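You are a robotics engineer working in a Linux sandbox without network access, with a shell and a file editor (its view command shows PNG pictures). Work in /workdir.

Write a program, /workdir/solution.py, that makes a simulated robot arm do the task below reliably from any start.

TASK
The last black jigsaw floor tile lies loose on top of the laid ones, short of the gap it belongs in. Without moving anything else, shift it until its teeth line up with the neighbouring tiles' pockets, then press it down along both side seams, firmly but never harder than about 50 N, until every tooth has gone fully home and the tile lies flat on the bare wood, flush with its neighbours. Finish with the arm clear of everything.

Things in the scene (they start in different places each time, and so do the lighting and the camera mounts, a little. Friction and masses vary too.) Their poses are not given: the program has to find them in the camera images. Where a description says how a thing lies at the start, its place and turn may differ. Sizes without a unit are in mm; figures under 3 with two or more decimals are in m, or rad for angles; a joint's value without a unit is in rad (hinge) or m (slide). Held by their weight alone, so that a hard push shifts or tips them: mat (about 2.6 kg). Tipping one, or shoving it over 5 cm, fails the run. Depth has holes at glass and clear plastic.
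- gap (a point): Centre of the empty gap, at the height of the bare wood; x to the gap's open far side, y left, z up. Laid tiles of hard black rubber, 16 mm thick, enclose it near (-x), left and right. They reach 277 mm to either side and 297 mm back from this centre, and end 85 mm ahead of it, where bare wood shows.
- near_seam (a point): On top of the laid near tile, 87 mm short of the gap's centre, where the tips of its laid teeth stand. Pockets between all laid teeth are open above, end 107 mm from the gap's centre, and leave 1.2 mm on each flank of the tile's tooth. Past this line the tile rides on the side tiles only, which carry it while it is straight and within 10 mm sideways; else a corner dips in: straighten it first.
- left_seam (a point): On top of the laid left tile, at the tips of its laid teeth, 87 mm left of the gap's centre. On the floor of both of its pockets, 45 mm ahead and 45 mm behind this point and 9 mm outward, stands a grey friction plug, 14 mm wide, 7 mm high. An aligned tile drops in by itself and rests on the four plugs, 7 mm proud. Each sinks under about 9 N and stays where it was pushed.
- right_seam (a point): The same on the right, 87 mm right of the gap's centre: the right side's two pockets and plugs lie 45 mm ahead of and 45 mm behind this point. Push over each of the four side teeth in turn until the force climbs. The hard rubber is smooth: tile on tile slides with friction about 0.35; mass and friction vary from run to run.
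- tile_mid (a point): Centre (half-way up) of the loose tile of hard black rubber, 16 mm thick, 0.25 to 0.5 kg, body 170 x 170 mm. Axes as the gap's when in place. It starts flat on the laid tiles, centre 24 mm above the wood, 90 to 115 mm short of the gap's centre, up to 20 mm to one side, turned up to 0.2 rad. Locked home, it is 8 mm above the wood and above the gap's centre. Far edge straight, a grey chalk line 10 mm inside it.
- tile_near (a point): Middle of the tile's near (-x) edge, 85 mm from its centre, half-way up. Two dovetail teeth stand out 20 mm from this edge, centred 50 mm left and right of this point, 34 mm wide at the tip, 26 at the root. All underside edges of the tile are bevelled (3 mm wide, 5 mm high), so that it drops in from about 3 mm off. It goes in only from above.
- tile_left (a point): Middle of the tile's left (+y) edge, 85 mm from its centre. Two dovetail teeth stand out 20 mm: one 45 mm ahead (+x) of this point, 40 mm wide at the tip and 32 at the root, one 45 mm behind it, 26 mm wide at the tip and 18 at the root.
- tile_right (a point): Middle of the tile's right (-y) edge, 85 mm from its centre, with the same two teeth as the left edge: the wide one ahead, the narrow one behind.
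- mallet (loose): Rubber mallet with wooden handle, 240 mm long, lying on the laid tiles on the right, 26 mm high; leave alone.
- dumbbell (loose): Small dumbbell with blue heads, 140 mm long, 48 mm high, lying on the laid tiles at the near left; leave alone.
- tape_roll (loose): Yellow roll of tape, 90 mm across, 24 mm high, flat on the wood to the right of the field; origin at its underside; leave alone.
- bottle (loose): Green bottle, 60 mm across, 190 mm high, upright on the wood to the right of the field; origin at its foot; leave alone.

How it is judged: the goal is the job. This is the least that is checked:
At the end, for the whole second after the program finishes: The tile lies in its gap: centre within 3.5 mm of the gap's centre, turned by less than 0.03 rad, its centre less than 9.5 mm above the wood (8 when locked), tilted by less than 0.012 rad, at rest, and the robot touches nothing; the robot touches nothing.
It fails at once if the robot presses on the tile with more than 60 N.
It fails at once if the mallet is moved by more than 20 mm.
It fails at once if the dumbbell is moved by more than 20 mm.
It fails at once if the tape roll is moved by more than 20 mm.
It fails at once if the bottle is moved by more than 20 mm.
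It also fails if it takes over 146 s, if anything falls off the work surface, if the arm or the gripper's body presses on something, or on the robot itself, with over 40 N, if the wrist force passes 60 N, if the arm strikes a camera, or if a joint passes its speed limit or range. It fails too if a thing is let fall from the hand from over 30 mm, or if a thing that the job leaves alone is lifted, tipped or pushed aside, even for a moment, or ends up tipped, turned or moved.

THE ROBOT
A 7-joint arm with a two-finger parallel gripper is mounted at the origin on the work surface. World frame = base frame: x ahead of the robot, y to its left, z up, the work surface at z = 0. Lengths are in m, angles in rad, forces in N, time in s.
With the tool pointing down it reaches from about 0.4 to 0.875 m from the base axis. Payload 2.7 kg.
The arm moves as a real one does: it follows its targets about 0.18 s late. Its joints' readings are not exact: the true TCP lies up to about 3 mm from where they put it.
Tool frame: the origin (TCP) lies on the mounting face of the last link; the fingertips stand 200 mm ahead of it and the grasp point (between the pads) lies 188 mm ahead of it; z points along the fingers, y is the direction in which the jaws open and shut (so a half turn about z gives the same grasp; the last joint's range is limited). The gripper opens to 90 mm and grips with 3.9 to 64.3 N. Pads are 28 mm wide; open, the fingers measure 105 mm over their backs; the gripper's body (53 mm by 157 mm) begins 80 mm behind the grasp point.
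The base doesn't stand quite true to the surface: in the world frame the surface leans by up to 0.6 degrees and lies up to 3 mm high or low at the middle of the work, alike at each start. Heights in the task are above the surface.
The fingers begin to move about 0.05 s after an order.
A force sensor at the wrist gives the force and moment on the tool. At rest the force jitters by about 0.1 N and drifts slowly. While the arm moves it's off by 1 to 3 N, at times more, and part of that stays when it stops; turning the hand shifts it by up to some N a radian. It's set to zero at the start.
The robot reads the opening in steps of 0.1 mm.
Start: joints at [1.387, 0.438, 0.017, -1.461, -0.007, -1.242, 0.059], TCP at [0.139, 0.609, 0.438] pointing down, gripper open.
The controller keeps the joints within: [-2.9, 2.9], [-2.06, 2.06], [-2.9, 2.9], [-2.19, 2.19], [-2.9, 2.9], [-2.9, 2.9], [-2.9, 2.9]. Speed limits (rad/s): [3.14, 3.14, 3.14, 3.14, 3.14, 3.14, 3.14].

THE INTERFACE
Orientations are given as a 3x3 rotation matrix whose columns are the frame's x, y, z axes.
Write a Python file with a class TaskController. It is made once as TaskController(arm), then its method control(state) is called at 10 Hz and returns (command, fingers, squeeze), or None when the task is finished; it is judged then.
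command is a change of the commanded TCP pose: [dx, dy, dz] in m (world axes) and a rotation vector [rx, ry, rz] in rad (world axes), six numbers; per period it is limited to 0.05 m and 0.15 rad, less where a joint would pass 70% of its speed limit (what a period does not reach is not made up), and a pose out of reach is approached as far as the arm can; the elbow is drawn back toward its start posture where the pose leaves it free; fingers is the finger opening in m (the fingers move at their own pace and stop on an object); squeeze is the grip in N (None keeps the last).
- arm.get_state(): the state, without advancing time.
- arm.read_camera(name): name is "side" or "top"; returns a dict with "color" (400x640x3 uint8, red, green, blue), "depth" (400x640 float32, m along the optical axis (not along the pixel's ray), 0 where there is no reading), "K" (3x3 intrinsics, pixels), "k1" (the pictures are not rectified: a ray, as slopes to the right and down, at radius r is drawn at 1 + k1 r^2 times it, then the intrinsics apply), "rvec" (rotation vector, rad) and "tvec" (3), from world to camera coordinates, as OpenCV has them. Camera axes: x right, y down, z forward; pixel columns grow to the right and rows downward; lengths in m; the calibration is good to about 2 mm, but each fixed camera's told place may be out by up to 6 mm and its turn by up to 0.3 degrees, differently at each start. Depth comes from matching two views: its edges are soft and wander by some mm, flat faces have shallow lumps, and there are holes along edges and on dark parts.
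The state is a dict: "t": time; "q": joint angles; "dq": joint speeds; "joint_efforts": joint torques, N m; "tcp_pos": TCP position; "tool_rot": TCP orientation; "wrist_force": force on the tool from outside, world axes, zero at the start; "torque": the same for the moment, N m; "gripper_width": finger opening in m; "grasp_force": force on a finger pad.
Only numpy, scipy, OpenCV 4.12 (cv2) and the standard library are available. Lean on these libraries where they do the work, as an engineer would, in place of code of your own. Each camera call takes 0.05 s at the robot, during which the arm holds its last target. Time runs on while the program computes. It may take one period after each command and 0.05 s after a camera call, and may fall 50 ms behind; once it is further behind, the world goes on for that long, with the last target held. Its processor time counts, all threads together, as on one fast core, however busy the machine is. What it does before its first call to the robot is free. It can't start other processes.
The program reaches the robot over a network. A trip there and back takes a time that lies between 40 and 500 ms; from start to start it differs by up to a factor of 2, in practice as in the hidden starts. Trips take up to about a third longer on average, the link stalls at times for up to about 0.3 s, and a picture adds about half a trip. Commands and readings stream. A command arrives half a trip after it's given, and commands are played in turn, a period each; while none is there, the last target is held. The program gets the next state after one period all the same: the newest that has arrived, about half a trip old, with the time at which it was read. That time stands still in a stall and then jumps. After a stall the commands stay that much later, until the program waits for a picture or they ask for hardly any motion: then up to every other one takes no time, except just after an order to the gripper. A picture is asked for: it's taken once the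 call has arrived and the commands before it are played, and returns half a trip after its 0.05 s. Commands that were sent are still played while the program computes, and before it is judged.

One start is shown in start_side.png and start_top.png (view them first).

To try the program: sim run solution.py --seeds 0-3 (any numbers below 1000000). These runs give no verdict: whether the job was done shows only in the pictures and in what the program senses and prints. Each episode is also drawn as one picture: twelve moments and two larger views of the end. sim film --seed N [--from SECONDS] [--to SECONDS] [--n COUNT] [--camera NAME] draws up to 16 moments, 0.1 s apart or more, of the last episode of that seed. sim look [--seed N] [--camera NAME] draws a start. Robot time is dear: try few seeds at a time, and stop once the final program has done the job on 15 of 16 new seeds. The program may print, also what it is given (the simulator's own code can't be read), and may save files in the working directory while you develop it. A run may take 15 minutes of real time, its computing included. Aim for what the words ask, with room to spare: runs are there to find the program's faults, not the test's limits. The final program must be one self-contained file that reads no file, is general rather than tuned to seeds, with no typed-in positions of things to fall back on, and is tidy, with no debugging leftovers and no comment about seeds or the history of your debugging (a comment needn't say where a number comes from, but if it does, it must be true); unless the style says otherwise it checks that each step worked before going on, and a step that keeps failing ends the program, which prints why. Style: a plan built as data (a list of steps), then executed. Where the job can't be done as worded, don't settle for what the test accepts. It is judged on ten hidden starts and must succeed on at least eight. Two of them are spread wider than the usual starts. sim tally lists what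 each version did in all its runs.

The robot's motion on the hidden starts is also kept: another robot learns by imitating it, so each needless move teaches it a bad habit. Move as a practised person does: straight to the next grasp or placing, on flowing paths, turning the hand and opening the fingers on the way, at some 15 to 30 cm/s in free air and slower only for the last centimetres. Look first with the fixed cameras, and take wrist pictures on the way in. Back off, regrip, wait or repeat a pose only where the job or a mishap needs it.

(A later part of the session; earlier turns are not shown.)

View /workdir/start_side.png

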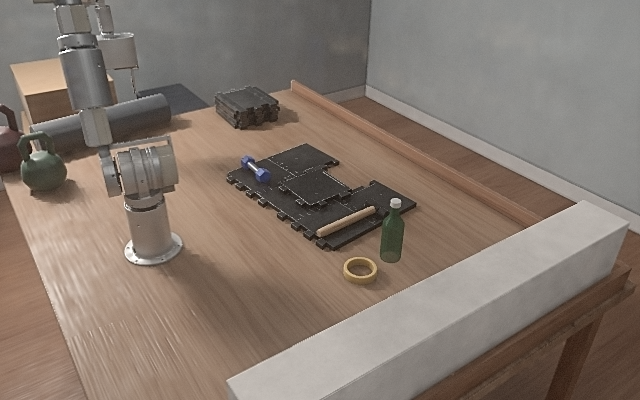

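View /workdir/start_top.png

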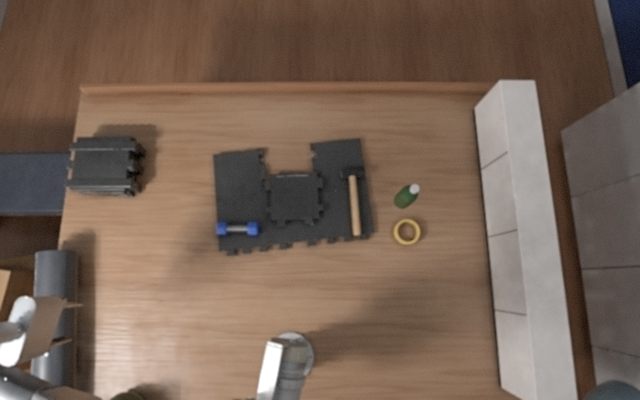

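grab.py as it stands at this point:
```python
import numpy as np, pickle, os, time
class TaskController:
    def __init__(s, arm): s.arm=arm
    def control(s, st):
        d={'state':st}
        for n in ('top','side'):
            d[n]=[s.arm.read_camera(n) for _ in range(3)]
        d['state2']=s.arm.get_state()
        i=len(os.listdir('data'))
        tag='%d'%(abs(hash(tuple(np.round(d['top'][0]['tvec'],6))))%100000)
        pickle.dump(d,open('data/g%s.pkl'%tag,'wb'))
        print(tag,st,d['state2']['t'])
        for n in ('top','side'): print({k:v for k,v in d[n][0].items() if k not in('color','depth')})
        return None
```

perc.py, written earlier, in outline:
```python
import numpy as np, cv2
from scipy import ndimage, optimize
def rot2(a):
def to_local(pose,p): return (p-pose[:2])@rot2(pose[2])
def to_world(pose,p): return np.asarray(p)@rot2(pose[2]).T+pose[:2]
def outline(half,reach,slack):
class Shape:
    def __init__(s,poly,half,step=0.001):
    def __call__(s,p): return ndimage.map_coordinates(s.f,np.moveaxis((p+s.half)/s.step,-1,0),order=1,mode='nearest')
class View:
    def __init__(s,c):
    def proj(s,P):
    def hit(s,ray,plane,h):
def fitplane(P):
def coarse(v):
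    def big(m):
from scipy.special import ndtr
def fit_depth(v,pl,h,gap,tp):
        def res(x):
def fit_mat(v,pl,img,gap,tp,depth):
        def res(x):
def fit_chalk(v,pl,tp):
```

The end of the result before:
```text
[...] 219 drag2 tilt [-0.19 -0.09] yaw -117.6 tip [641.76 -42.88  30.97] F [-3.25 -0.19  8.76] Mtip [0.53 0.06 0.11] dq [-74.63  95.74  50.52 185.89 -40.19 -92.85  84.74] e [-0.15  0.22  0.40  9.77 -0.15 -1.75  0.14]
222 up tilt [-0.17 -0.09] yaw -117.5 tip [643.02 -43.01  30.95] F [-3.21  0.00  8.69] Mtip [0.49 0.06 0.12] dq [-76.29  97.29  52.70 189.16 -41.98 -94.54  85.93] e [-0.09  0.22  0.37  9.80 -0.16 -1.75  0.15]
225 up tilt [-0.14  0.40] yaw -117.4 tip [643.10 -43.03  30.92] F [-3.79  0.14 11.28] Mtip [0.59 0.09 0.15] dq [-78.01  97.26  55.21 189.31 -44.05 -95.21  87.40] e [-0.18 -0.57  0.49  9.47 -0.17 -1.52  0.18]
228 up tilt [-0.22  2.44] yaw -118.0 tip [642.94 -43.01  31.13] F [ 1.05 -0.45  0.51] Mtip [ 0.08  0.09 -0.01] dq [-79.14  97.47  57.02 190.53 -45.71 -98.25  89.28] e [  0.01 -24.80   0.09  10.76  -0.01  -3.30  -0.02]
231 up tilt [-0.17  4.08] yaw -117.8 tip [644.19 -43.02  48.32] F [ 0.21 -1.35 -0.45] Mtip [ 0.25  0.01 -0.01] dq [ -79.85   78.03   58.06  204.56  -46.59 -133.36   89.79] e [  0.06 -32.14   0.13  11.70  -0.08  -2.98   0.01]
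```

```bash
cd /workdir; cat > kin.py <<'E'
import pickle,glob,numpy as np
from scipy.spatial.transform import Rotation as Rot
log=pickle.load(open(glob.glob('data/e1_*.pkl')[0],'rb'))[0]
import itertools
for sg in itertools.product((1,-1),repeat=2):
    A=[];b=[];er=[]
    for _,st,_ in log[::4]:
        q=st['q']; R=Rot.from_euler('ZY',q[:2]); z1=R.apply([0,0,1]); R=R*Rot.from_euler('ZY',[q[2],sg[0]*q[3]]); z2=R.apply([0,0,1]); x2=R.apply([1,0,0]); R=R*Rot.from_euler('ZY',[q[4],sg[1]*q[5]]); z3=R.apply([0,0,1])
        A.append(np.c_[[0,0,1],z1,z2,z3]); b.append(st['tcp_pos']); er.append(np.linalg.norm(z3-st['tool_rot'][:,2]))
    A=np.vstack(A);b=np.hstack(b); x=np.linalg.lstsq(A,b,rcond=None)[0]; print(sg,x,np.std(A@x-b),max(er))
E
python3 kin.py; for s in 4 5 6 7 8 9; do :; done; sim run grab.py --seeds 4-15 | grep -c ran; python3 - <<'E'
from perc import *
import pickle,glob
for f in sorted(glob.glob('data/g*.pkl')):
    d=pickle.load(open(f,'rb')); v=View(d['top'][0]); pl,h,warm,gap,tp=coarse(v)
    md,_=fit_mat(v,pl,h,gap,tp,1); td,_=fit_depth(v,pl,h,md[:3],tp); g=md[:3]
    s=View(d['side'][0]); P=s.P[s.ok]; L=to_local(g,P[:,:2]); k=(mat(L)<-.02)&(np.hypot(L[:,0]+.1,L[:,1])<.42)&(abs(P[:,2])<.03); p2=fitplane(P[k])
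    print(f,np.round(g*1e3),np.round(to_local(g,td[:2])*1e3),round(td[2]-g[2],3),'grip r %.3f'%np.linalg.norm(to_world(td[:3],[-.113,0])),np.round(pl[:2]*1e3,1),'z %.1f'%(1e3*(pl@[.55,0,1])),np.round(p2[:2]*1e3,1),'z %.1f'%(1e3*(p2@[.55,0,1])), round(d['state2']['t'],2))
E
```

```text
(1, 1) [-0.09126641  0.56734863 -0.31091448  0.00595639] 0.04937362026573945 1.2619998779411707
(1, -1) [-0.10245427  0.50937818 -0.36707223  0.08499606] 0.04830416055089627 1.999964700118038
(-1, 1) [0.19201354 0.43158642 0.44767956 0.02017902] 0.01751907514461642 1.892735007257102
(-1, -1) [-1.38057563  0.43992163  0.47119684 -1.58363045] 0.017456357354400077 7.410779780620795e-16
12
data/g2587.pkl [ 696.  -49. -116.] [-95.  16.] 0.086 grip r 0.490 [-5.   5.6] z 1.4 [-8.1  7. ] z -1.9 4.18
data/g27431.pkl [689.  24.  25.] [-114.   -1.] -0.134 grip r 0.464 [-5.5  1.5] z 1.8 [-2.5  0.1] z -8.3 4.62
data/g34790.pkl [ 667.  -26. -110.] [-103.  -14.] -0.053 grip r 0.452 [-7.2  7.1] z 6.3 [-7.2  3.5] z -6.8 5.17
data/g38188.pkl [661. -61. -24.] [-91.   7.] -0.07 grip r 0.459 [-4.2  0. ] z 0.3 [-2.3  3.9] z 3.7 4.83
data/g43519.pkl [674.  82.  64.] [-100.   19.] 0.176 grip r 0.469 [-3.6  4.2] z 0.0 [-7.6 11.3] z -4.7 4.47
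data/g53112.pkl [ 658.   33. -107.] [-102.   -4.] -0.125 grip r 0.451 [-6.1  4.5] z -4.4 [-8.2  8.4] z -0.5 5.33
data/g60388.pkl [609.  74.  66.] [-92.  -4.] -0.048 grip r 0.409 [-4.7  5.3] z 2.8 [-8.9  2.6] z -5.2 3.76
data/g62300.pkl [684.  37.  90.] [-99.   3.] 0.077 grip r 0.475 [-5.   3.3] z 4.5 [-4.9  1.5] z -2.2 3.69
data/g64992.pkl [683. -70. -87.] [-104.  -14.] 0.135 grip r 0.472 [-6.4  8.6] z -5.7 [-8.3 10.6] z 3.8 3.82
data/g65910.pkl [640. -38. 105.] [-106.   -2.] -0.036 grip r 0.426 [-6.5  9.7] z -2.5 [-9.1  5.6] z -6.4 4.08
data/g72710.pkl [659.  28. -83.] [-109.  -10.] -0.147 grip r 0.443 [-2.1  7.6] z 1.3 [-4.5  3.2] z 2.1 3.92
data/g88772.pkl [ 618.  -51. -112.] [-111.   16.] -0.159 grip r 0.400 [-7.9  3.7] z -7.8 [-5.9  6.2] z 6.0 3.02
data/g9114.pkl [698. -90. -60.] [-113.   -4.] -0.184 grip r 0.478 [-4.3  5.4] z -1.0 [-4.7  7. ] z 0.3 3.37
data/g94088.pkl [683. 152. -59.] [-114.   15.] -0.196 grip r 0.502 [-1.6  4.6] z -0.1 [-8.7  7.3] z -0.5 5.08
data/g94420.pkl [644. -22. -61.] [-110.   15.] 0.118 grip r 0.423 [-0.8  3.9] z 0.3 [-6.3  3.1] z -0.2 3.71
data/g96992.pkl [ 675.  -42. -102.] [-101.   10.] -0.168 grip r 0.467 [-1.7  4.8] z 3.9 [-0.2  5.5] z 1.5 4.48
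```

```bash
cd /workdir; cat > kin.py <<'E'
import pickle,glob,numpy as np
from scipy.spatial.transform import Rotation as Rot
log=pickle.load(open(glob.glob('data/e1_*.pkl')[0],'rb'))[0]
A=[];b=[]
for _,st,_ in log[::2]:
    q=st['q']; cols=[[0,0,1]]
    R=Rot.from_euler('Z',q[0]); cols+=[R.apply([1,0,0]),R.apply([0,1,0])]
    R=R*Rot.from_euler('Y',q[1]); cols+=[R.apply([0,0,1])]
    R=R*Rot.from_euler('Z',q[2]); cols+=[R.apply([1,0,0]),R.apply([0,1,0])]
    R=R*Rot.from_euler('Y',-q[3]); cols+=[R.apply([0,0,1]),R.apply([1,0,0])]
    R=R*Rot.from_euler('Z',q[4]); cols+=[R.apply([1,0,0]),R.apply([0,1,0])]
    R=R*Rot.from_euler('Y',-q[5]); cols+=[R.apply([0,0,1]),R.apply([1,0,0])]
    A.append(np.array(cols).T); b.append(st['tcp_pos'])
A=np.vstack(A);b=np.hstack(b); x=np.linalg.lstsq(A,b,rcond=None)[0]; print(np.round(x,4),np.std(A@x-b))
E
python3 kin.py
```

```text
[ 0.2588  0.      0.0707  0.4993  0.     -0.0598  0.4342 -0.     -0.
 -0.0437  0.132   0.    ] 3.8031936480910804e-16
```

```bash
cd /workdir; cat > stat.py <<'E'
from perc import *
import pickle,glob
acc=[];mx=[];cs=[]
xs=np.arange(.12,-.32,-.001); ys=np.arange(.31,-.31,-.001); L=np.stack(np.meshgrid(xs,ys,indexing='ij'),-1)
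for f in sorted(glob.glob('data/g*.pkl')):
    d=pickle.load(open(f,'rb')); c=d['top'][0]; v=View(c); pl,h,warm,gap,tp=coarse(v)
    md,_=fit_mat(v,pl,h,gap,tp,1); td,_=fit_depth(v,pl,h,md[:3],tp)
    W=to_world(md[:3],L); uv=v.proj(np.dstack([W,W@pl[:2]+pl[2]+.01])).astype(np.float32)
    hh=cv2.remap(cv2.medianBlur(np.where(v.ok,h,.008).astype(np.float32),3),uv[...,0],uv[...,1],cv2.INTER_LINEAR); acc.append(hh)
    hm=cv2.medianBlur(np.where(v.ok,h,0).astype(np.float32),3)
    ob=v.ok&(hm>.026)&(h<.1)&(h>.02); P=v.P[ob][:,:2]; l=to_local(td[:3],P); l=l[tile(l)<-.012]
    out=[]
    for s in(1,-1):
        dd=np.maximum(abs(l-[-.0035,s*.106])-[.03,.021],0); out.append(np.linalg.norm(dd,axis=1).min()*1e3)
    print(f,np.round(out))
m=np.median(acc,0); 
row=m[np.argmin(abs(xs+.289))]; s=row>.008; print(np.round(ys[1:][s[1:]!=s[:-1]]*1e3))
for y in(0,.09,-.09,.15,.21,.06,-.06,.125,.18): s=m[:,np.argmin(abs(ys-y))]>.008; print(y,np.round(xs[1:][s[1:]!=s[:-1]]*1e3))
f=lambda a:cv2.applyColorMap(np.clip((a+.005)/.05*255,0,255).astype(np.uint8),cv2.COLORMAP_TURBO)
a=f(m);b=f(np.max(acc,0)); a[abs(mat(L))<.0005]=0;b[abs(mat(L))<.0005]=0
cv2.imwrite('r.png',cv2.resize(np.hstack([a,b]),None,fx=1.4,fy=1.4))
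E
mv stat.py st.py; python3 st.py
```

View /workdir/r.png

```text
data/g2587.pkl [57. 93.]
data/g27431.pkl [41. 82.]
data/g34790.pkl [53. 26.]
data/g38188.pkl [75. 57.]
data/g43519.pkl [41. 96.]
data/g53112.pkl [107.  69.]
data/g60388.pkl [105.  66.]
data/g62300.pkl [65. 83.]
data/g64992.pkl [43. 49.]
data/g65910.pkl [84. 68.]
data/g72710.pkl [104.  65.]
data/g88772.pkl [51. 93.]
data/g9114.pkl [54. 71.]
data/g94088.pkl [93. 82.]
data/g94420.pkl [53. 92.]
data/g96992.pkl [83. 88.]
[ 249.  220.  195.  165.  135.  107.   64.   36.  -35.  -64. -105. -133.
 -166. -193. -219. -249.]
0 [ -11. -279.]
0.09 [  82.   66.   23. -279.]
-0.09 [  82.   65.   26. -279.]
0.15 [  85. -279.]
0.21 [  87. -279.]
0.06 [  -7. -299.]
-0.06 [ -14. -298.]
0.125 [  86. -298.]
0.18 [  86. -299.]
```

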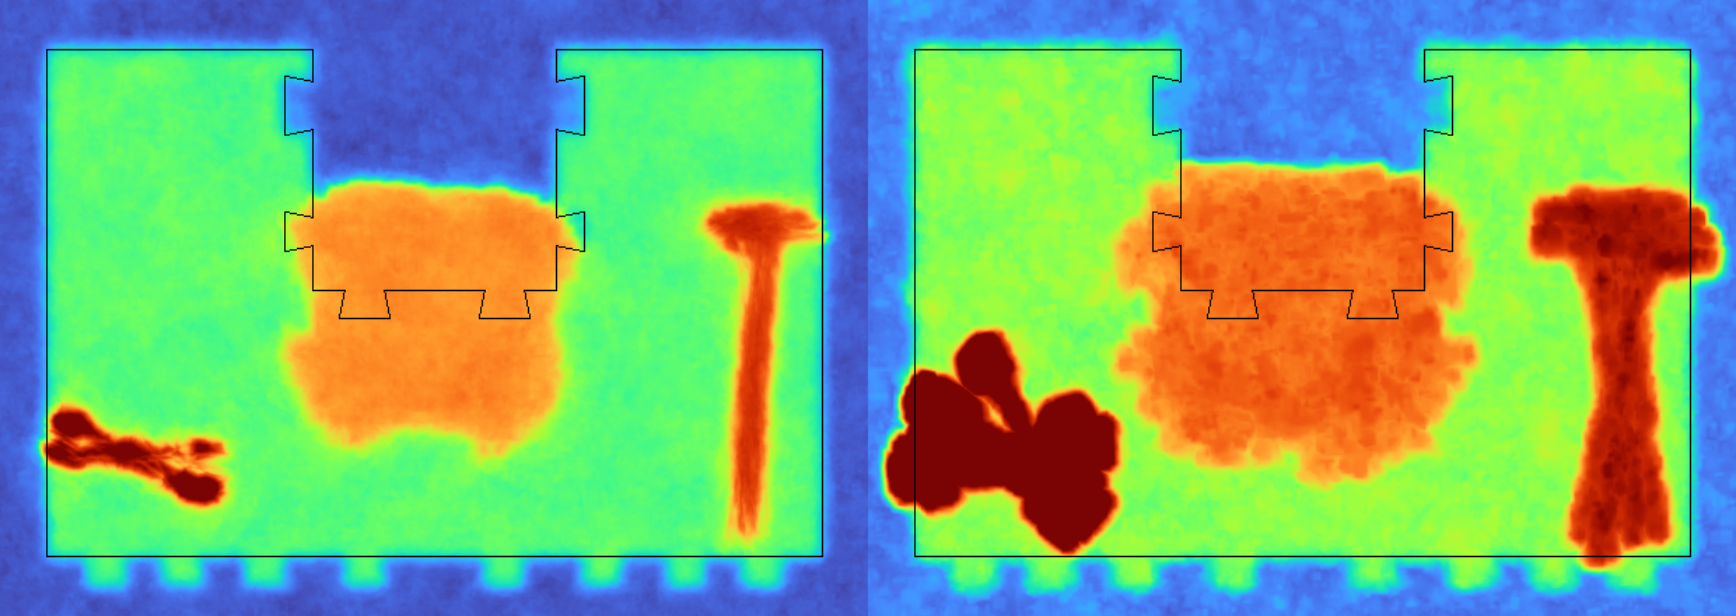

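```bash
cd /workdir; cat > solution.py <<'E'
"""Lay the last jigsaw floor tile.

The top camera finds the gap and the loose tile.  The shut fingers go between the tile's two
left teeth and spread to hold it.  The hand straightens the tile and slides it to just short of
the gap, the camera measures what is left, and the hand finishes the move and lets the tile drop
in.  The shut fingers then press each of the four side teeth home.

A flat pose is (x, y, turn).  The hand's pose is (x, y, z, yaw) of its fingertips, tool down.
"""
from collections import namedtuple

import cv2
import numpy as np
from scipy import interpolate, ndimage, optimize, special
from scipy.spatial.transform import Rotation

PERIOD = 0.1
FINGER_LENGTH = 0.200
THICK = 0.016
PLUG_HEIGHT = 0.007
SIDE_TEETH = ((45, 40, 32), (-45, 26, 18))  # mm: place along the edge, tip width, root width
MAT_REAR_TEETH = (-235, -180, -120, -50, 50, 120, 180, 235)  # mm, read from camera pictures

HOLD_POINT = np.array([-0.0035, 0.099])  # fingertips between the left teeth, in the tile's frame
HOLD_DEPTH = 0.009  # fingertips below the tile's top
HOLD_WIDTH = 0.042  # opening at which the fingers' backs meet both teeth
HOLD_FORCE = 18.0
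HOLD_LIFT = 0.0015  # the held edge is eased up, so that the hand never bears on the mat
ENTRY_CLEARANCE = 0.022
STOP_SHORT = 0.022

PRESS_Y = 0.080
PRESS_FORCE = 25.0  # lifting starts here; the force climbs on while the order is under way
PRESS_LEAD = 0.0035  # how far the target may be below a hard stop: this bounds the force
HOP_HEIGHT = 0.034
ABORT_FORCE = 20.0  # on moves that should meet little resistance
MAX_TRIES = 3

Step = namedtuple("Step", "name action args retry_from")
PLAN = [
    Step("find the gap and the tile", "survey", (), "find the gap and the tile"),
    Step("reach between the left teeth", "reach", (), "reach between the left teeth"),
    Step("hold the tile", "hold", (), "reach between the left teeth"),
    Step("straighten and slide", "slide", (), "reach between the left teeth"),
    Step("line up the teeth", "line_up", (), "line up the teeth"),
    Step("let the tile drop in", "drop", (), "hold the tile"),
    Step("press the far left tooth", "press", (0.045, PRESS_Y), "press the far left tooth"),
    Step("press the near left tooth", "press", (-0.045, PRESS_Y), "press the near left tooth"),
    Step("press the near right tooth", "press", (-0.045, -PRESS_Y), "press the near right tooth"),
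    Step("press the far right tooth", "press", (0.045, -PRESS_Y), "press the far right tooth"),
    Step("withdraw and check for flush", "inspect", (), "press the far left tooth"),
]


class StepFailed(Exception):
    """A step's check did not hold; the message says why."""


def require(condition, why):
    if not condition:
        raise StepFailed(why)


# ---------------------------------------------------------------- geometry

def turn(angle):
    c, s = np.cos(angle), np.sin(angle)
    return np.array([[c, -s], [s, c]])


def to_local(pose, points):
    return (points - pose[:2]) @ turn(pose[2])


def to_world(pose, points):
    return np.asarray(points) @ turn(pose[2]).T + pose[:2]


def ease(u):
    u = np.clip(u, 0, 1)
    return u * u * (3 - 2 * u)


def toothed_edge(half, slack):
    """Corners (mm) of the tile's left, near and right edges, or of the seam around them."""
    reach = half + 20
    left = [(85, half)]
    for x, tip, root in SIDE_TEETH:
        tip, root = tip / 2 + slack, root / 2 + slack
        left += [(x + root, half), (x + tip, reach), (x - tip, reach), (x - root, half)]
    left += [(-half, half), (-half, 63 + slack), (-reach, 67 + slack),
             (-reach, 33 - slack), (-half, 37 - slack)]
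    return left + [(x, -y) for x, y in reversed(left)]


def mat_corners():
    rear = [corner for y in MAT_REAR_TEETH
            for corner in ((-277, y - 13), (-297, y - 17), (-297, y + 17), (-277, y + 13))]
    return toothed_edge(87, 1.2) + [(85, -277), (-277, -277)] + rear + [(-277, 277), (85, 277)]


class Outline:
    """Signed distance (m, positive inside) to a polygon given in mm."""
    CELL = 0.00025

    def __init__(self, corners):
        corners = np.array(corners) / 1000
        self.origin = corners.min(0) - 0.04
        cells = (corners - self.origin) / self.CELL
        inside = np.zeros(cells.max(0).astype(int)[::-1] + 160, np.uint8)
        cv2.fillPoly(inside, [np.round(cells).astype(np.int32)], 1)
        depth, gap = (cv2.distanceTransform(m, cv2.DIST_L2, 0) for m in (inside, 1 - inside))
        self.field = (depth - gap).T.astype(float) * self.CELL

    def __call__(self, pose, points):
        cells = (to_local(pose, points) - self.origin) / self.CELL
        return ndimage.map_coordinates(self.field, cells.T, order=1, mode="nearest")


TILE = Outline(toothed_edge(85, 0))
MAT = Outline(mat_corners())


# ---------------------------------------------------------------- vision

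def largest_blob(mask, opening):
    mask = cv2.morphologyEx(mask.astype(np.uint8), cv2.MORPH_OPEN, np.ones((opening, opening)))
    count, labels, stats, _ = cv2.connectedComponentsWithStats(mask)
    require(count > 1, "the mat or the tile is not in the picture")
    return labels == 1 + np.argmax(stats[1:, cv2.CC_STAT_AREA])


def box_pose(points, about):
    """Pose of the smallest box around the points, turned as nearly `about` as it can be."""
    centre, _, degrees = cv2.minAreaRect(points.astype(np.float32))
    angle = (np.radians(degrees) - about + np.pi / 4) % (np.pi / 2) - np.pi / 4 + about
    return np.r_[centre, angle]


def fit_plane(xy, z):
    """Coefficients of z = a x + b y + c, leaving out outliers."""
    terms = np.c_[xy, np.ones(len(xy))]
    error = z - np.median(z)
    for tolerance in (0.015, 0.008, 0.006):
        keep = abs(error) < tolerance
        plane = np.linalg.lstsq(terms[keep], z[keep], rcond=None)[0]
        error = z - terms @ plane
    return plane


def robust_fit(residual, start, noise):
    return optimize.least_squares(residual, start, loss="cauchy", f_scale=noise, x_scale="jac",
                                  ftol=1e-4, max_nfev=20).x


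class TopCamera:
    """Heights above the wood, and outlines fitted to them, in the camera's idea of the world."""

    def __init__(self, arm):
        self.arm = arm
        self.rays = self.eye = self.window = self.wood = None
        self.height = self.valid = self.colour = None

    def look(self, frames):
        pictures = [self.arm.read_camera("top") for _ in range(frames)]
        if self.rays is None:
            self.cast_rays(pictures[0])
        depths = np.array([p["depth"][self.window] for p in pictures])
        readings = (depths > 0).sum(0)
        self.valid = readings > 0
        self.colour = np.mean([p["color"][self.window] for p in pictures], axis=0)
        points = self.eye + self.rays * (depths.sum(0) / np.maximum(readings, 1))[..., None]
        if self.wood is None:
            bare = points[self.valid & ~self.grey() & (abs(points[..., 2]) < 0.03)][::3]
            require(len(bare) > 500, "the bare wood is not in the picture")
            self.wood = fit_plane(bare[:, :2], bare[:, 2])
        height = points[..., 2] - points[..., :2] @ self.wood[:2] - self.wood[2]
        self.height = np.where(self.valid, height, THICK).astype(np.float32)

    def cast_rays(self, picture):
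        """Each pixel's ray, for the part of the picture that shows the space before the robot."""
        lens = np.array([picture["k1"], 0, 0, 0])
        corners = np.array([[x, y, 0] for x in (0.2, 1.0) for y in (-0.55, 0.55)])
        seen = cv2.projectPoints(corners, picture["rvec"], picture["tvec"], picture["K"], lens)[0]
        size = picture["depth"].shape[::-1]
        (u0, v0), (u1, v1) = np.clip([seen.min((0, 1)), seen.max((0, 1))], 0, size).astype(int)
        self.window = np.s_[v0:v1, u0:u1]
        pixels = np.dstack(np.meshgrid(np.arange(u0, u1), np.arange(v0, v1))).astype(float)
        slopes = cv2.undistortPoints(pixels.reshape(-1, 1, 2), picture["K"], lens)
        rotation = cv2.Rodrigues(picture["rvec"])[0]
        self.rays = np.dstack([slopes.reshape(pixels.shape), np.ones(pixels.shape[:2])]) @ rotation
        self.eye = -rotation.T @ picture["tvec"]

    def grey(self):
        return self.colour[..., 0] - self.colour[..., 2] < 0.06 * self.colour.sum(-1)

    def at_height(self, pixels, height):
        """Where the rays of the chosen pixels pass the given height above the wood."""
        normal = np.r_[-self.wood[:2], 1]
        rays = self.rays[pixels]
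        reach = (self.wood[2] + height - self.eye @ normal) / (rays @ normal)
        return self.eye[:2] + rays[:, :2] * reach[:, None]

    def clear_of(self, height):
        """Pixels with a reading that lie away from anything taller than the given height."""
        tall = (cv2.medianBlur(self.height, 3) > height).astype(np.uint8)
        return self.valid & (cv2.dilate(tall, np.ones((5, 5))) == 0)

    @staticmethod
    def narrow(pixels, keep):
        chosen = pixels.copy()
        chosen[pixels] = keep
        return chosen

    def rough_poses(self):
        """The gap and the tile to within some mm, from boxes around the mat and the tile."""
        height = cv2.medianBlur(self.height, 5)
        mat = largest_blob(self.grey() & (height > THICK / 2) & (height < 0.06), 3)
        box = box_pose(self.at_height(mat, THICK), 0)
        gap = np.r_[to_world(box, [(0.297 - 0.085) / 2, 0]), box[2]]
        tile = largest_blob(mat & (height > 1.5 * THICK), 15)
        return gap, box_pose(self.at_height(tile, 2 * THICK), gap[2])

    def cover(self, outline, pixels, top):
        """Model of how much of a tile-thick slab each pixel sees, its side faces included."""
        layers = [self.at_height(pixels, top - share * THICK) for share in (0, 0.5, 1)]

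        def share(pose, blur):
            inside = np.maximum.accumulate([outline(pose, layer) for layer in layers])
            return np.array([0.25, 0.5, 0.25]) @ special.ndtr(inside / blur)
        return share

    def fit_gap(self, gap):
        usable = self.clear_of(1.5 * THICK)
        for band, blur in ((0.02, 0.006), (0.01, 0.0037)):
            pixels = self.narrow(usable, abs(MAT(gap, self.at_height(usable, THICK))) < band)
            cover, seen = self.cover(MAT, pixels, THICK), self.height[pixels]

            def residual(p):
                return p[3] + p[4] * cover(p[:3], blur) - seen
            fit = robust_fit(residual, np.r_[gap, 0, THICK], 0.004)
            gap = fit[:3]
        require(fit[4] > 0.7 * THICK and np.median(abs(residual(fit))) < 0.004,
                "the mat's outline does not fit the picture")
        return gap

    def tile_top(self, tile):
        """Height of the tile's top, as a function of points in the tile's frame."""
        usable = self.clear_of(3 * THICK)
        local = to_local(tile, self.at_height(usable, 1.5 * THICK))
        inner = abs(local).max(1) < 0.065
        require(inner.sum() > 300, "the tile is hidden from the camera")
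        plane = fit_plane(local[inner], self.height[usable][inner])
        return lambda points: np.asarray(points) @ plane[:2] + plane[2]

    def fit_tile(self, tile, gap):
        usable = self.clear_of(3 * THICK)
        for band, blur in ((0.025, 0.007), (0.011, 0.0037)):
            pixels = self.narrow(usable, abs(TILE(tile, self.at_height(usable, 2 * THICK))) < band)
            top = self.tile_top(tile)(to_local(tile, self.at_height(pixels, 2 * THICK)))
            below = THICK * self.cover(MAT, pixels, THICK)(gap, blur)
            cover, seen = self.cover(TILE, pixels, top + 0.002 * 0), self.height[pixels]

            def residual(p):
                return below + p[3] + (top - below + p[4]) * cover(p[:3], blur) - seen
            fit = robust_fit(residual, np.r_[tile, 0, 0], 0.004)
            tile = fit[:3]
        require(np.median(abs(residual(fit))) < 0.004, "the tile's outline does not fit the picture")
        return self.refine_by_chalk(tile)

    def refine_by_chalk(self, tile):
        """Average the pose with that of the chalk line, if the line shows where it should."""
        usable = self.clear_of(3 * THICK)
        points = self.at_height(usable, self.tile_top(tile)([0.075, 0]))
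        x, y = to_local(tile, points).T
        strip = (x > 0.060) & (x < 0.080) & (abs(y) < 0.076)
        points, seen = points[strip], self.colour[usable][strip].mean(1)
        if len(seen) < 150:
            return tile

        def residual(p):
            x, y = to_local(p[:3], points).T
            rubber, slope, chalk, blur, half_length = p[3:]
            line = np.exp(-0.5 * ((x - 0.075) / blur) ** 2)
            line *= special.ndtr((half_length - abs(y)) / blur)
            return rubber + slope * y + chalk * line - seen
        fit = robust_fit(residual, np.r_[tile, seen.min(), 0, np.ptp(seen), 0.004, 0.06], 8)
        agrees = fit[5] > 10 and (abs(fit[:3] - tile) < [0.004, 0.004, 0.03]).all()
        return (tile + fit[:3]) / 2 if agrees else tile

    def seam_steps(self, gap):
        """How far the tile stands above its neighbour at each side tooth."""
        usable = self.clear_of(3 * THICK)
        x, y = to_local(gap, self.at_height(usable, THICK)).T
        height = self.height[usable]
        steps = []
        for ahead in (0.045, -0.045):
            for side in (1, -1):
                patches = [height[(abs(x - ahead) < 0.03) & (abs(side * y - out) < 0.016)]
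                           for out in (0.06, 0.13)]
                require(min(map(len, patches)) > 20, "a seam is hidden from the camera")
                steps.append(np.median(patches[0]) - np.median(patches[1]))
        return np.array(steps)


# ---------------------------------------------------------------- motion

def timed_curve(controls, speed, end_speed, accel=0.6):
    """Hand poses, one per period, on a spline that rounds the corners of the control polygon."""
    controls = np.array(controls)
    degree = min(2, len(controls) - 1)
    knots = np.r_[[0] * degree, np.linspace(0, 1, len(controls) - degree + 1), [1] * degree]
    poses = interpolate.BSpline(knots, controls, degree)(np.linspace(0, 1, 300))
    moves = np.diff(poses, axis=0) * [1, 1, 1, 0.15]
    lengths = np.linalg.norm(moves, axis=1) + 1e-9
    bend = np.linalg.norm(np.diff(moves / lengths[:, None], axis=0), axis=1) / lengths[1:]
    along = np.r_[0, np.cumsum(lengths)]
    limit = np.r_[0, np.sqrt(accel / (bend + 1e-6)), 0]
    limit = np.minimum(limit, np.minimum(speed, end_speed + 3 * (along[-1] - along)))
    speeds = np.sqrt((limit ** 2 + 2 * accel * abs(along[:, None] - along)).min(1))
    times = np.r_[0, np.cumsum(2 * lengths / (speeds[1:] + speeds[:-1]))]
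    ticks = np.linspace(0, times[-1], int(times[-1] / PERIOD) + 2)[1:]
    return interpolate.make_interp_spline(times, poses, k=1)(ticks)


def raised(pose, z):
    return np.r_[pose[:2], z, pose[3]]


class TaskController:
    def __init__(self, arm):
        self.arm = arm
        self.camera = TopCamera(arm)
        self.state = self.tcp_target = self.rotation_target = self.target = None
        self.opening = 0.0
        self.gap = self.tile = None
        self.tile_edge_top = 2 * THICK
        self.hand_offset = np.zeros(2)  # robot's coordinates less the camera's
        self.floors = {}  # height above the wood at which each pressed tooth stopped
        self.program = self.run_plan()

    def control(self, state):
        self.state = state
        if self.target is None:
            self.tcp_target = np.array(state["tcp_pos"])
            self.rotation_target = Rotation.from_matrix(state["tool_rot"])
            self.target = self.hand()
        pose = next(self.program, None)
        if pose is None:
            return None
        tcp = pose[:3] + [0, 0, FINGER_LENGTH]
        rotation = Rotation.from_euler("xz", [np.pi, pose[3]])
        command = np.r_[tcp - self.tcp_target, (rotation * self.rotation_target.inv()).as_rotvec()]
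        self.target, self.tcp_target, self.rotation_target = np.array(pose), tcp, rotation
        return command, self.opening, HOLD_FORCE

    def run_plan(self):
        names = [step.name for step in PLAN]
        failures = dict.fromkeys(names, 0)
        index = 0
        while index < len(PLAN):
            step = PLAN[index]
            try:
                yield from getattr(self, step.action)(*step.args)
                index += 1
            except StepFailed as why:
                failures[step.name] += 1
                print(f"Could not {step.name}: {why}.")
                if failures[step.name] == MAX_TRIES:
                    print(f"Giving up after {MAX_TRIES} tries.")
                    if self.gap is not None:
                        yield from self.withdraw()
                    return
                index = names.index(step.retry_from)
        print("The tile is home and flush.")

    # ------------------------------------------------------------ helpers

    def hand(self):
        """The hand's pose as last read."""
        rotation = self.state["tool_rot"]
        tip = self.state["tcp_pos"] + FINGER_LENGTH * rotation[:, 2]
        return np.r_[tip, np.arctan2(rotation[1, 0], rotation[0, 0])]

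    def hand_at(self, frame, point, height):
        """Hand pose over a point of a frame seen by the camera, jaws along the frame's x."""
        xy = to_world(frame, point)
        # The base gives the wood's height better than the camera does; the camera gives its lean.
        lean, middle = self.camera.wood[:2], to_world(self.gap, [-0.1, 0])
        wood = 0.15 * (middle @ lean + self.camera.wood[2]) + (xy - middle) @ lean
        return np.r_[xy + self.hand_offset, wood + height, frame[2] + np.pi / 2]

    def look(self, frames):
        self.camera.look(frames)
        self.state = self.arm.get_state()

    def locate_tile(self):
        self.tile = self.camera.fit_tile(self.tile, self.gap)
        self.tile_edge_top = self.camera.tile_top(self.tile)(HOLD_POINT)

    def follow(self, poses):
        """Play a path that should meet little resistance."""
        for pose in poses:
            force = np.linalg.norm(self.state["wrist_force"])
            if force > ABORT_FORCE:
                yield self.hand()
                raise StepFailed(f"the hand met {force:.0f} N on the way")
            yield pose

    def wait_until(self, done, seconds):
        for _ in range(round(seconds / PERIOD)):
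            if done():
                return True
            yield self.target
        return done()

    def let_go(self):
        self.opening = 0.0
        return (yield from self.wait_until(
            lambda: self.state["gripper_width"] < HOLD_WIDTH - 0.012, 2.5))

    def withdraw(self):
        """Let go, rise, and stand off to the left, out of the camera's way."""
        yield from self.let_go()
        away = self.hand_at(self.gap, [-0.03, 0.19], 0.16)
        yield from timed_curve([self.target, raised(self.target, away[2]), away], 0.28, 0.15)

    # ------------------------------------------------------------ steps

    def survey(self):
        self.look(2)
        gap, self.tile = self.camera.rough_poses()
        self.gap = self.camera.fit_gap(gap)
        self.locate_tile()
        yield from ()

    def reach(self):
        if self.target[2] < 0.1:
            yield from self.withdraw()
            self.look(2)
            self.locate_tile()
        height = max(self.tile_edge_top - HOLD_DEPTH, THICK + 0.004)
        height = min(height, 2 * THICK - HOLD_DEPTH)
        entry = self.hand_at(self.tile, HOLD_POINT + [0, ENTRY_CLEARANCE], height)
        cruise = raised(entry, 0.2)
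        yield from self.follow(timed_curve(
            [self.target, cruise, raised(entry, entry[2] + 0.02), entry,
             self.hand_at(self.tile, HOLD_POINT, height)], 0.3, 0.025))

    def hold(self):
        self.opening = HOLD_WIDTH + 0.02
        widths = []

        def fingers_stopped():
            if not widths or self.state["t"] > widths[-1][0] + 0.05:
                widths.append((self.state["t"], self.state["gripper_width"]))
            recent = [width for _, width in widths[-2:]]
            return len(recent) == 2 and recent[0] > HOLD_WIDTH - 0.01 and np.ptp(recent) < 0.0005
        yield from self.wait_until(fingers_stopped, 3.0)
        self.check_hold()

    def check_hold(self):
        width = self.state["gripper_width"]
        require(abs(width - HOLD_WIDTH) < 0.007,
                f"the fingers stand at {width * 1000:.0f} mm, not against both teeth")

    def slide(self):
        start = np.r_[to_local(self.gap, self.tile[:2]), self.tile[2] - self.gap[2]]
        if start[0] > -STOP_SHORT - 0.005:
            return
        origin = self.target + [0, 0, HOLD_LIFT, 0] - self.hand_at(self.tile, HOLD_POINT, 0)
        poses = []
        for t in np.arange(1, 19) * PERIOD:
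            crooked = 1 - ease(t / 0.9)
            x = start[0] + (-STOP_SHORT - start[0]) * ease((t - 0.5) / 1.3)
            self.tile = np.r_[to_world(self.gap, [x, start[1] * crooked]),
                              self.gap[2] + start[2] * crooked]
            poses.append(origin + self.hand_at(self.tile, HOLD_POINT, -HOLD_LIFT * crooked))
        yield from self.follow(poses)
        self.check_hold()

    def line_up(self):
        yield self.target
        self.look(2)
        self.locate_tile()
        hand = self.hand()
        self.hand_offset = hand[:2] - to_world(self.tile, HOLD_POINT)
        shift = self.hand_at(self.gap, HOLD_POINT, 0) - self.hand_at(self.tile, HOLD_POINT, 0)
        goal = raised(hand, self.target[2]) + shift
        back = np.r_[to_world(self.gap, [-0.008, 0]) - self.gap[:2], 0, 0]
        via = [goal + back] if to_local(self.gap, self.tile[:2])[0] < -0.01 else []
        yield from self.follow(timed_curve([self.target, *via, goal], 0.04, 0.012))
        self.tile = self.gap.copy()

        def arrived():
            return np.linalg.norm((goal - self.hand())[:2]) < 0.0008
        if not (yield from self.wait_until(arrived, 1.2)):
            yield self.target + (goal - self.hand()) * [1, 1, 0, 0]
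            yield from self.wait_until(arrived, 1.0)

    def drop(self):
        require((yield from self.let_go()), "the fingers did not shut")
        self.look(1)
        corners = [[x, y] for x in (-0.045, 0.045) for y in (-0.085, 0.085)]
        proud = self.camera.tile_top(self.tile)(corners).max() - THICK
        if proud > (PLUG_HEIGHT + THICK) / 2:
            self.locate_tile()
            raise StepFailed(f"it still stands {proud * 1000:.0f} mm proud")

    def press(self, x, y):
        spot = self.hand_at(self.gap, [x, y], 0)
        wood = spot[2]
        floor = min(self.floors.values(), default=THICK + 0.003)
        above = raised(spot, wood + floor + HOP_HEIGHT - THICK)
        rise = raised(self.target, max(above[2], self.target[2]))
        yield from timed_curve([self.target, rise, above, raised(spot, wood + floor + 0.005)],
                               0.2, 0.03)
        for _ in range(60):
            z = self.hand()[2]
            arrived = np.linalg.norm(self.hand()[:2] - spot[:2]) < 0.01
            if arrived and self.state["wrist_force"][2] > PRESS_FORCE:
                break
            lowest = min(z if arrived else np.inf, wood + floor) - PRESS_LEAD
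            yield raised(spot, max(self.target[2] - 0.002, lowest, wood + THICK - 0.01))
        else:
            raise StepFailed("the force did not climb")
        require(z - wood < THICK + PLUG_HEIGHT, "the tooth did not go down")
        self.floors[x, y] = z - wood

    def inspect(self):
        yield from self.withdraw()
        self.look(1)
        floors, self.floors = list(self.floors.values()), {}
        step = self.camera.seam_steps(self.gap).max()
        require(step < 0.0035, f"a seam stands {step * 1000:.1f} mm proud")
        require(np.ptp(floors) < 0.0025, "the four teeth stopped at different heights")
E
cat > devtail.py <<'E'

import pickle as _pk
_Base=TaskController
class _Arm:
    def __init__(s,a): s.a=a; s.pics=[]
    def read_camera(s,n): c=s.a.read_camera(n); s.pics.append(c); return c
    def get_state(s): return s.a.get_state()
class TaskController(_Base):
    def __init__(s,arm):
        np.set_printoptions(precision=1,suppress=True)
        super().__init__(_Arm(arm)); s.log=[]; s.tag=''
        for n in {p.action for p in PLAN}:
            def w(*a,n=n,f=getattr(s,n)):
                s.tag=n; s.t0=s.state['t']; yield from f(*a)
                extra=''
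                if n=='hold': extra='w %.1f gf %.1f z %.1f'%(s.state['gripper_width']*1e3,s.state['grasp_force'],s.hand()[2]*1e3)
                if n=='line_up': extra='off %s err %s F %s'%(s.hand_offset*1e3,(s.target-s.hand())*1e3,s.state['wrist_force'])
                if n=='drop':
                    extra='tops %s'%(1e3*s.camera.tile_top(s.tile)([[x,y] for x in(.045,-.045) for y in(.085,-.085)]))
                if n=='press': extra='floor %.2f'%(s.floors[a]*1e3)
                if n=='inspect': extra='steps %s'%(s.camera.seam_steps(s.gap)*1e3)
                print('%5.1f %s %s'%(s.state['t'],n,extra))
            setattr(s,n,w)
    def locate_tile(s):
        super().locate_tile(); print('      tile rel',to_local(s.gap,s.tile[:2])*1e3,'%.1f'%((s.tile[2]-s.gap[2])*1e3),'top %.1f'%(s.tile_edge_top*1e3))
    def control(s,st):
        r=super().control(st)
        s.log.append((s.tag,st,s.target.copy()))
        if r is None:
            n='data/r%d.pkl'%(abs(s.arm.pics[0]['tvec'][0])*1e6); print(n); _pk.dump((s.log,s.arm.pics),open(n,'wb'))
        return r
E
cat > offl.py <<'E'
import pickle,glob,time,numpy as np, solution as S
np.set_printoptions(precision=1,suppress=True,linewidth=160)
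class A:
    def __init__(s,p): s.p=list(p)
    def read_camera(s,n): return s.p.pop(0)
D=[];G=[];T=[]
for f in sorted(glob.glob('data/g*.pkl')):
    d=pickle.load(open(f,'rb')); gs=[];ts=[];cs=[]
    for i in range(3):
        t0=time.process_time(); c=S.TopCamera(A([d['top'][i]])); c.look(1); g0,t_=c.rough_poses(); g=c.fit_gap(g0)
        ch=c.refine_by_chalk; c.refine_by_chalk=lambda t:t; t=c.fit_tile(t_,g); t2=ch(t); dt=time.process_time()-t0
        gs.append(g);ts.append(t);cs.append(2*(t2-t))
    print(f,np.mean(gs,0)*1e3,np.std(gs,0,ddof=1)*1e3,np.std(ts,0,ddof=1)*1e3,'chalk-depth',np.mean(cs,0)*1e3,'rough',(g0-g)*1e3,(t_-t)*1e3,'%.2f'%dt)
    D.append(np.mean(cs,0));G.append(np.var(gs,0,ddof=1));T.append(np.var(ts,0,ddof=1))
print(np.mean(D,0)*1e3,np.std(D,0)*1e3,np.mean(G,0)**.5*1e3,np.mean(T,0)**.5*1e3)
E
python3 offl.py
```

```text
data/g2587.pkl [ 694.6  -48.4 -117.2] [0.3 0.4 0.4] [0.2 0.5 7.4] chalk-depth [-1.  -0.5 13.8] rough [-1.4 -3.6 -0.5] [-4.1  1.4 12.8] 0.13
data/g27431.pkl [687.   23.9  21.2] [0.3 0.1 1.1] [0.3 0.2 2. ] chalk-depth [-0.5 -1.2 -7.4] rough [-1.3  4.3 -1.3] [-3.6  0.1 50.9] 0.13
data/g34790.pkl [ 665.4  -25.6 -110.8] [0.2 0.2 1.8] [0.2 0.2 0.7] chalk-depth [ 0.2  0.9 -0.6] rough [ -0.7  13.4 -18.3] [-3.3 -0.1 26.6] 0.16
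data/g38188.pkl [660.5 -60.1 -25.6] [0.1 0.3 1.8] [0.7 0.3 1. ] chalk-depth [ 0.  -0.9 -0.3] rough [ 1.3 15.  -5.3] [-5.3  0.9  9. ] 0.14
data/g43519.pkl [672.8  82.5  64.1] [0.3 0.4 1.6] [0.8 0.1 0.3] chalk-depth [-0.4 -0.6 -6.6] rough [ -3.7   7.4 -10.6] [ -6.6  -1.2 -61.6] 0.14
data/g53112.pkl [ 656.4   33.2 -106.4] [0.3 0.3 0.6] [0.3 0.4 1.6] chalk-depth [-0.6 -1.  -0.9] rough [-1.9  6.7 -0.4] [-6.3  4.2 25.8] 0.15
data/g60388.pkl [610.7  73.9  66.9] [0.3 0.3 0.9] [0.3 0.4 2.5] chalk-depth [0.3 1.5 1.2] rough [-1.6 -1.2 -2.1] [-4.1  0.6 15.9] 0.14
data/g62300.pkl [683.9  37.4  89.8] [0.1 0.2 0.3] [0.1 0.5 2.4] chalk-depth [-0.9  0.1  5.6] rough [-2.4 -0.4 -9.5] [ -4.7  -1.7 -74.3] 0.14
data/g64992.pkl [680.9 -69.5 -88.7] [0.4 0.3 1.2] [0.3 0.3 2.8] chalk-depth [0. 0. 0.] rough [0.8 8.9 8.4] [ -4.7  -1.9 -14.5] 0.15
data/g65910.pkl [640.5 -36.8 105.5] [0.  0.2 1.7] [0.2 0.2 5.4] chalk-depth [-0.2  0.6  2.9] rough [-2.   3.9 -7.7] [ -4.5  -1.8 -27.3] 0.15
data/g72710.pkl [657.7  27.9 -82. ] [0.  0.2 1.1] [0.6 0.1 4. ] chalk-depth [ 0.2  0.  -1.8] rough [ 0.1  2.2 -5.2] [-6.9  1.9 15.2] 0.16
data/g88772.pkl [ 615.4  -51.5 -106.5] [0.  0.6 3.5] [0.7 0.4 5.9] chalk-depth [-0.7  0.2 13.2] rough [ 0.3  5.2 -3.8] [-8.6  2.8 25. ] 0.15
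data/g9114.pkl [698.9 -89.5 -57.2] [0.3 0.2 0.6] [0.2 0.3 2.5] chalk-depth [0.2 0.4 8.1] rough [-1.9 11.6 -2.8] [-6.2 -0.4 39.8] 0.16
data/g94088.pkl [681.2 151.8 -56.5] [0.3 0.1 1.2] [0.4 0.4 1.6] chalk-depth [-0.7  1.7  1.4] rough [ -0.9   1.6 -15. ] [-3.1  0.5 49.3] 0.15
data/g94420.pkl [642.8 -21.9 -62.3] [0.2 0.  0.7] [0.3 0.2 2.7] chalk-depth [0. 0. 0.] rough [-1.5  2.4  2.5] [-4.5  1.8 43.2] 0.16
data/g96992.pkl [674.4 -41.3 -99.2] [0.5 0.4 1. ] [0.5 0.4 5. ] chalk-depth [-0.8 -2.1  1.5] rough [0.  2.8 0.6] [-6.3  2.2 25.7] 0.14
[-0.3 -0.1  1.9] [0.4 0.9 5.7] [0.3 0.3 1.4] [0.4 0.3 3.6]
```

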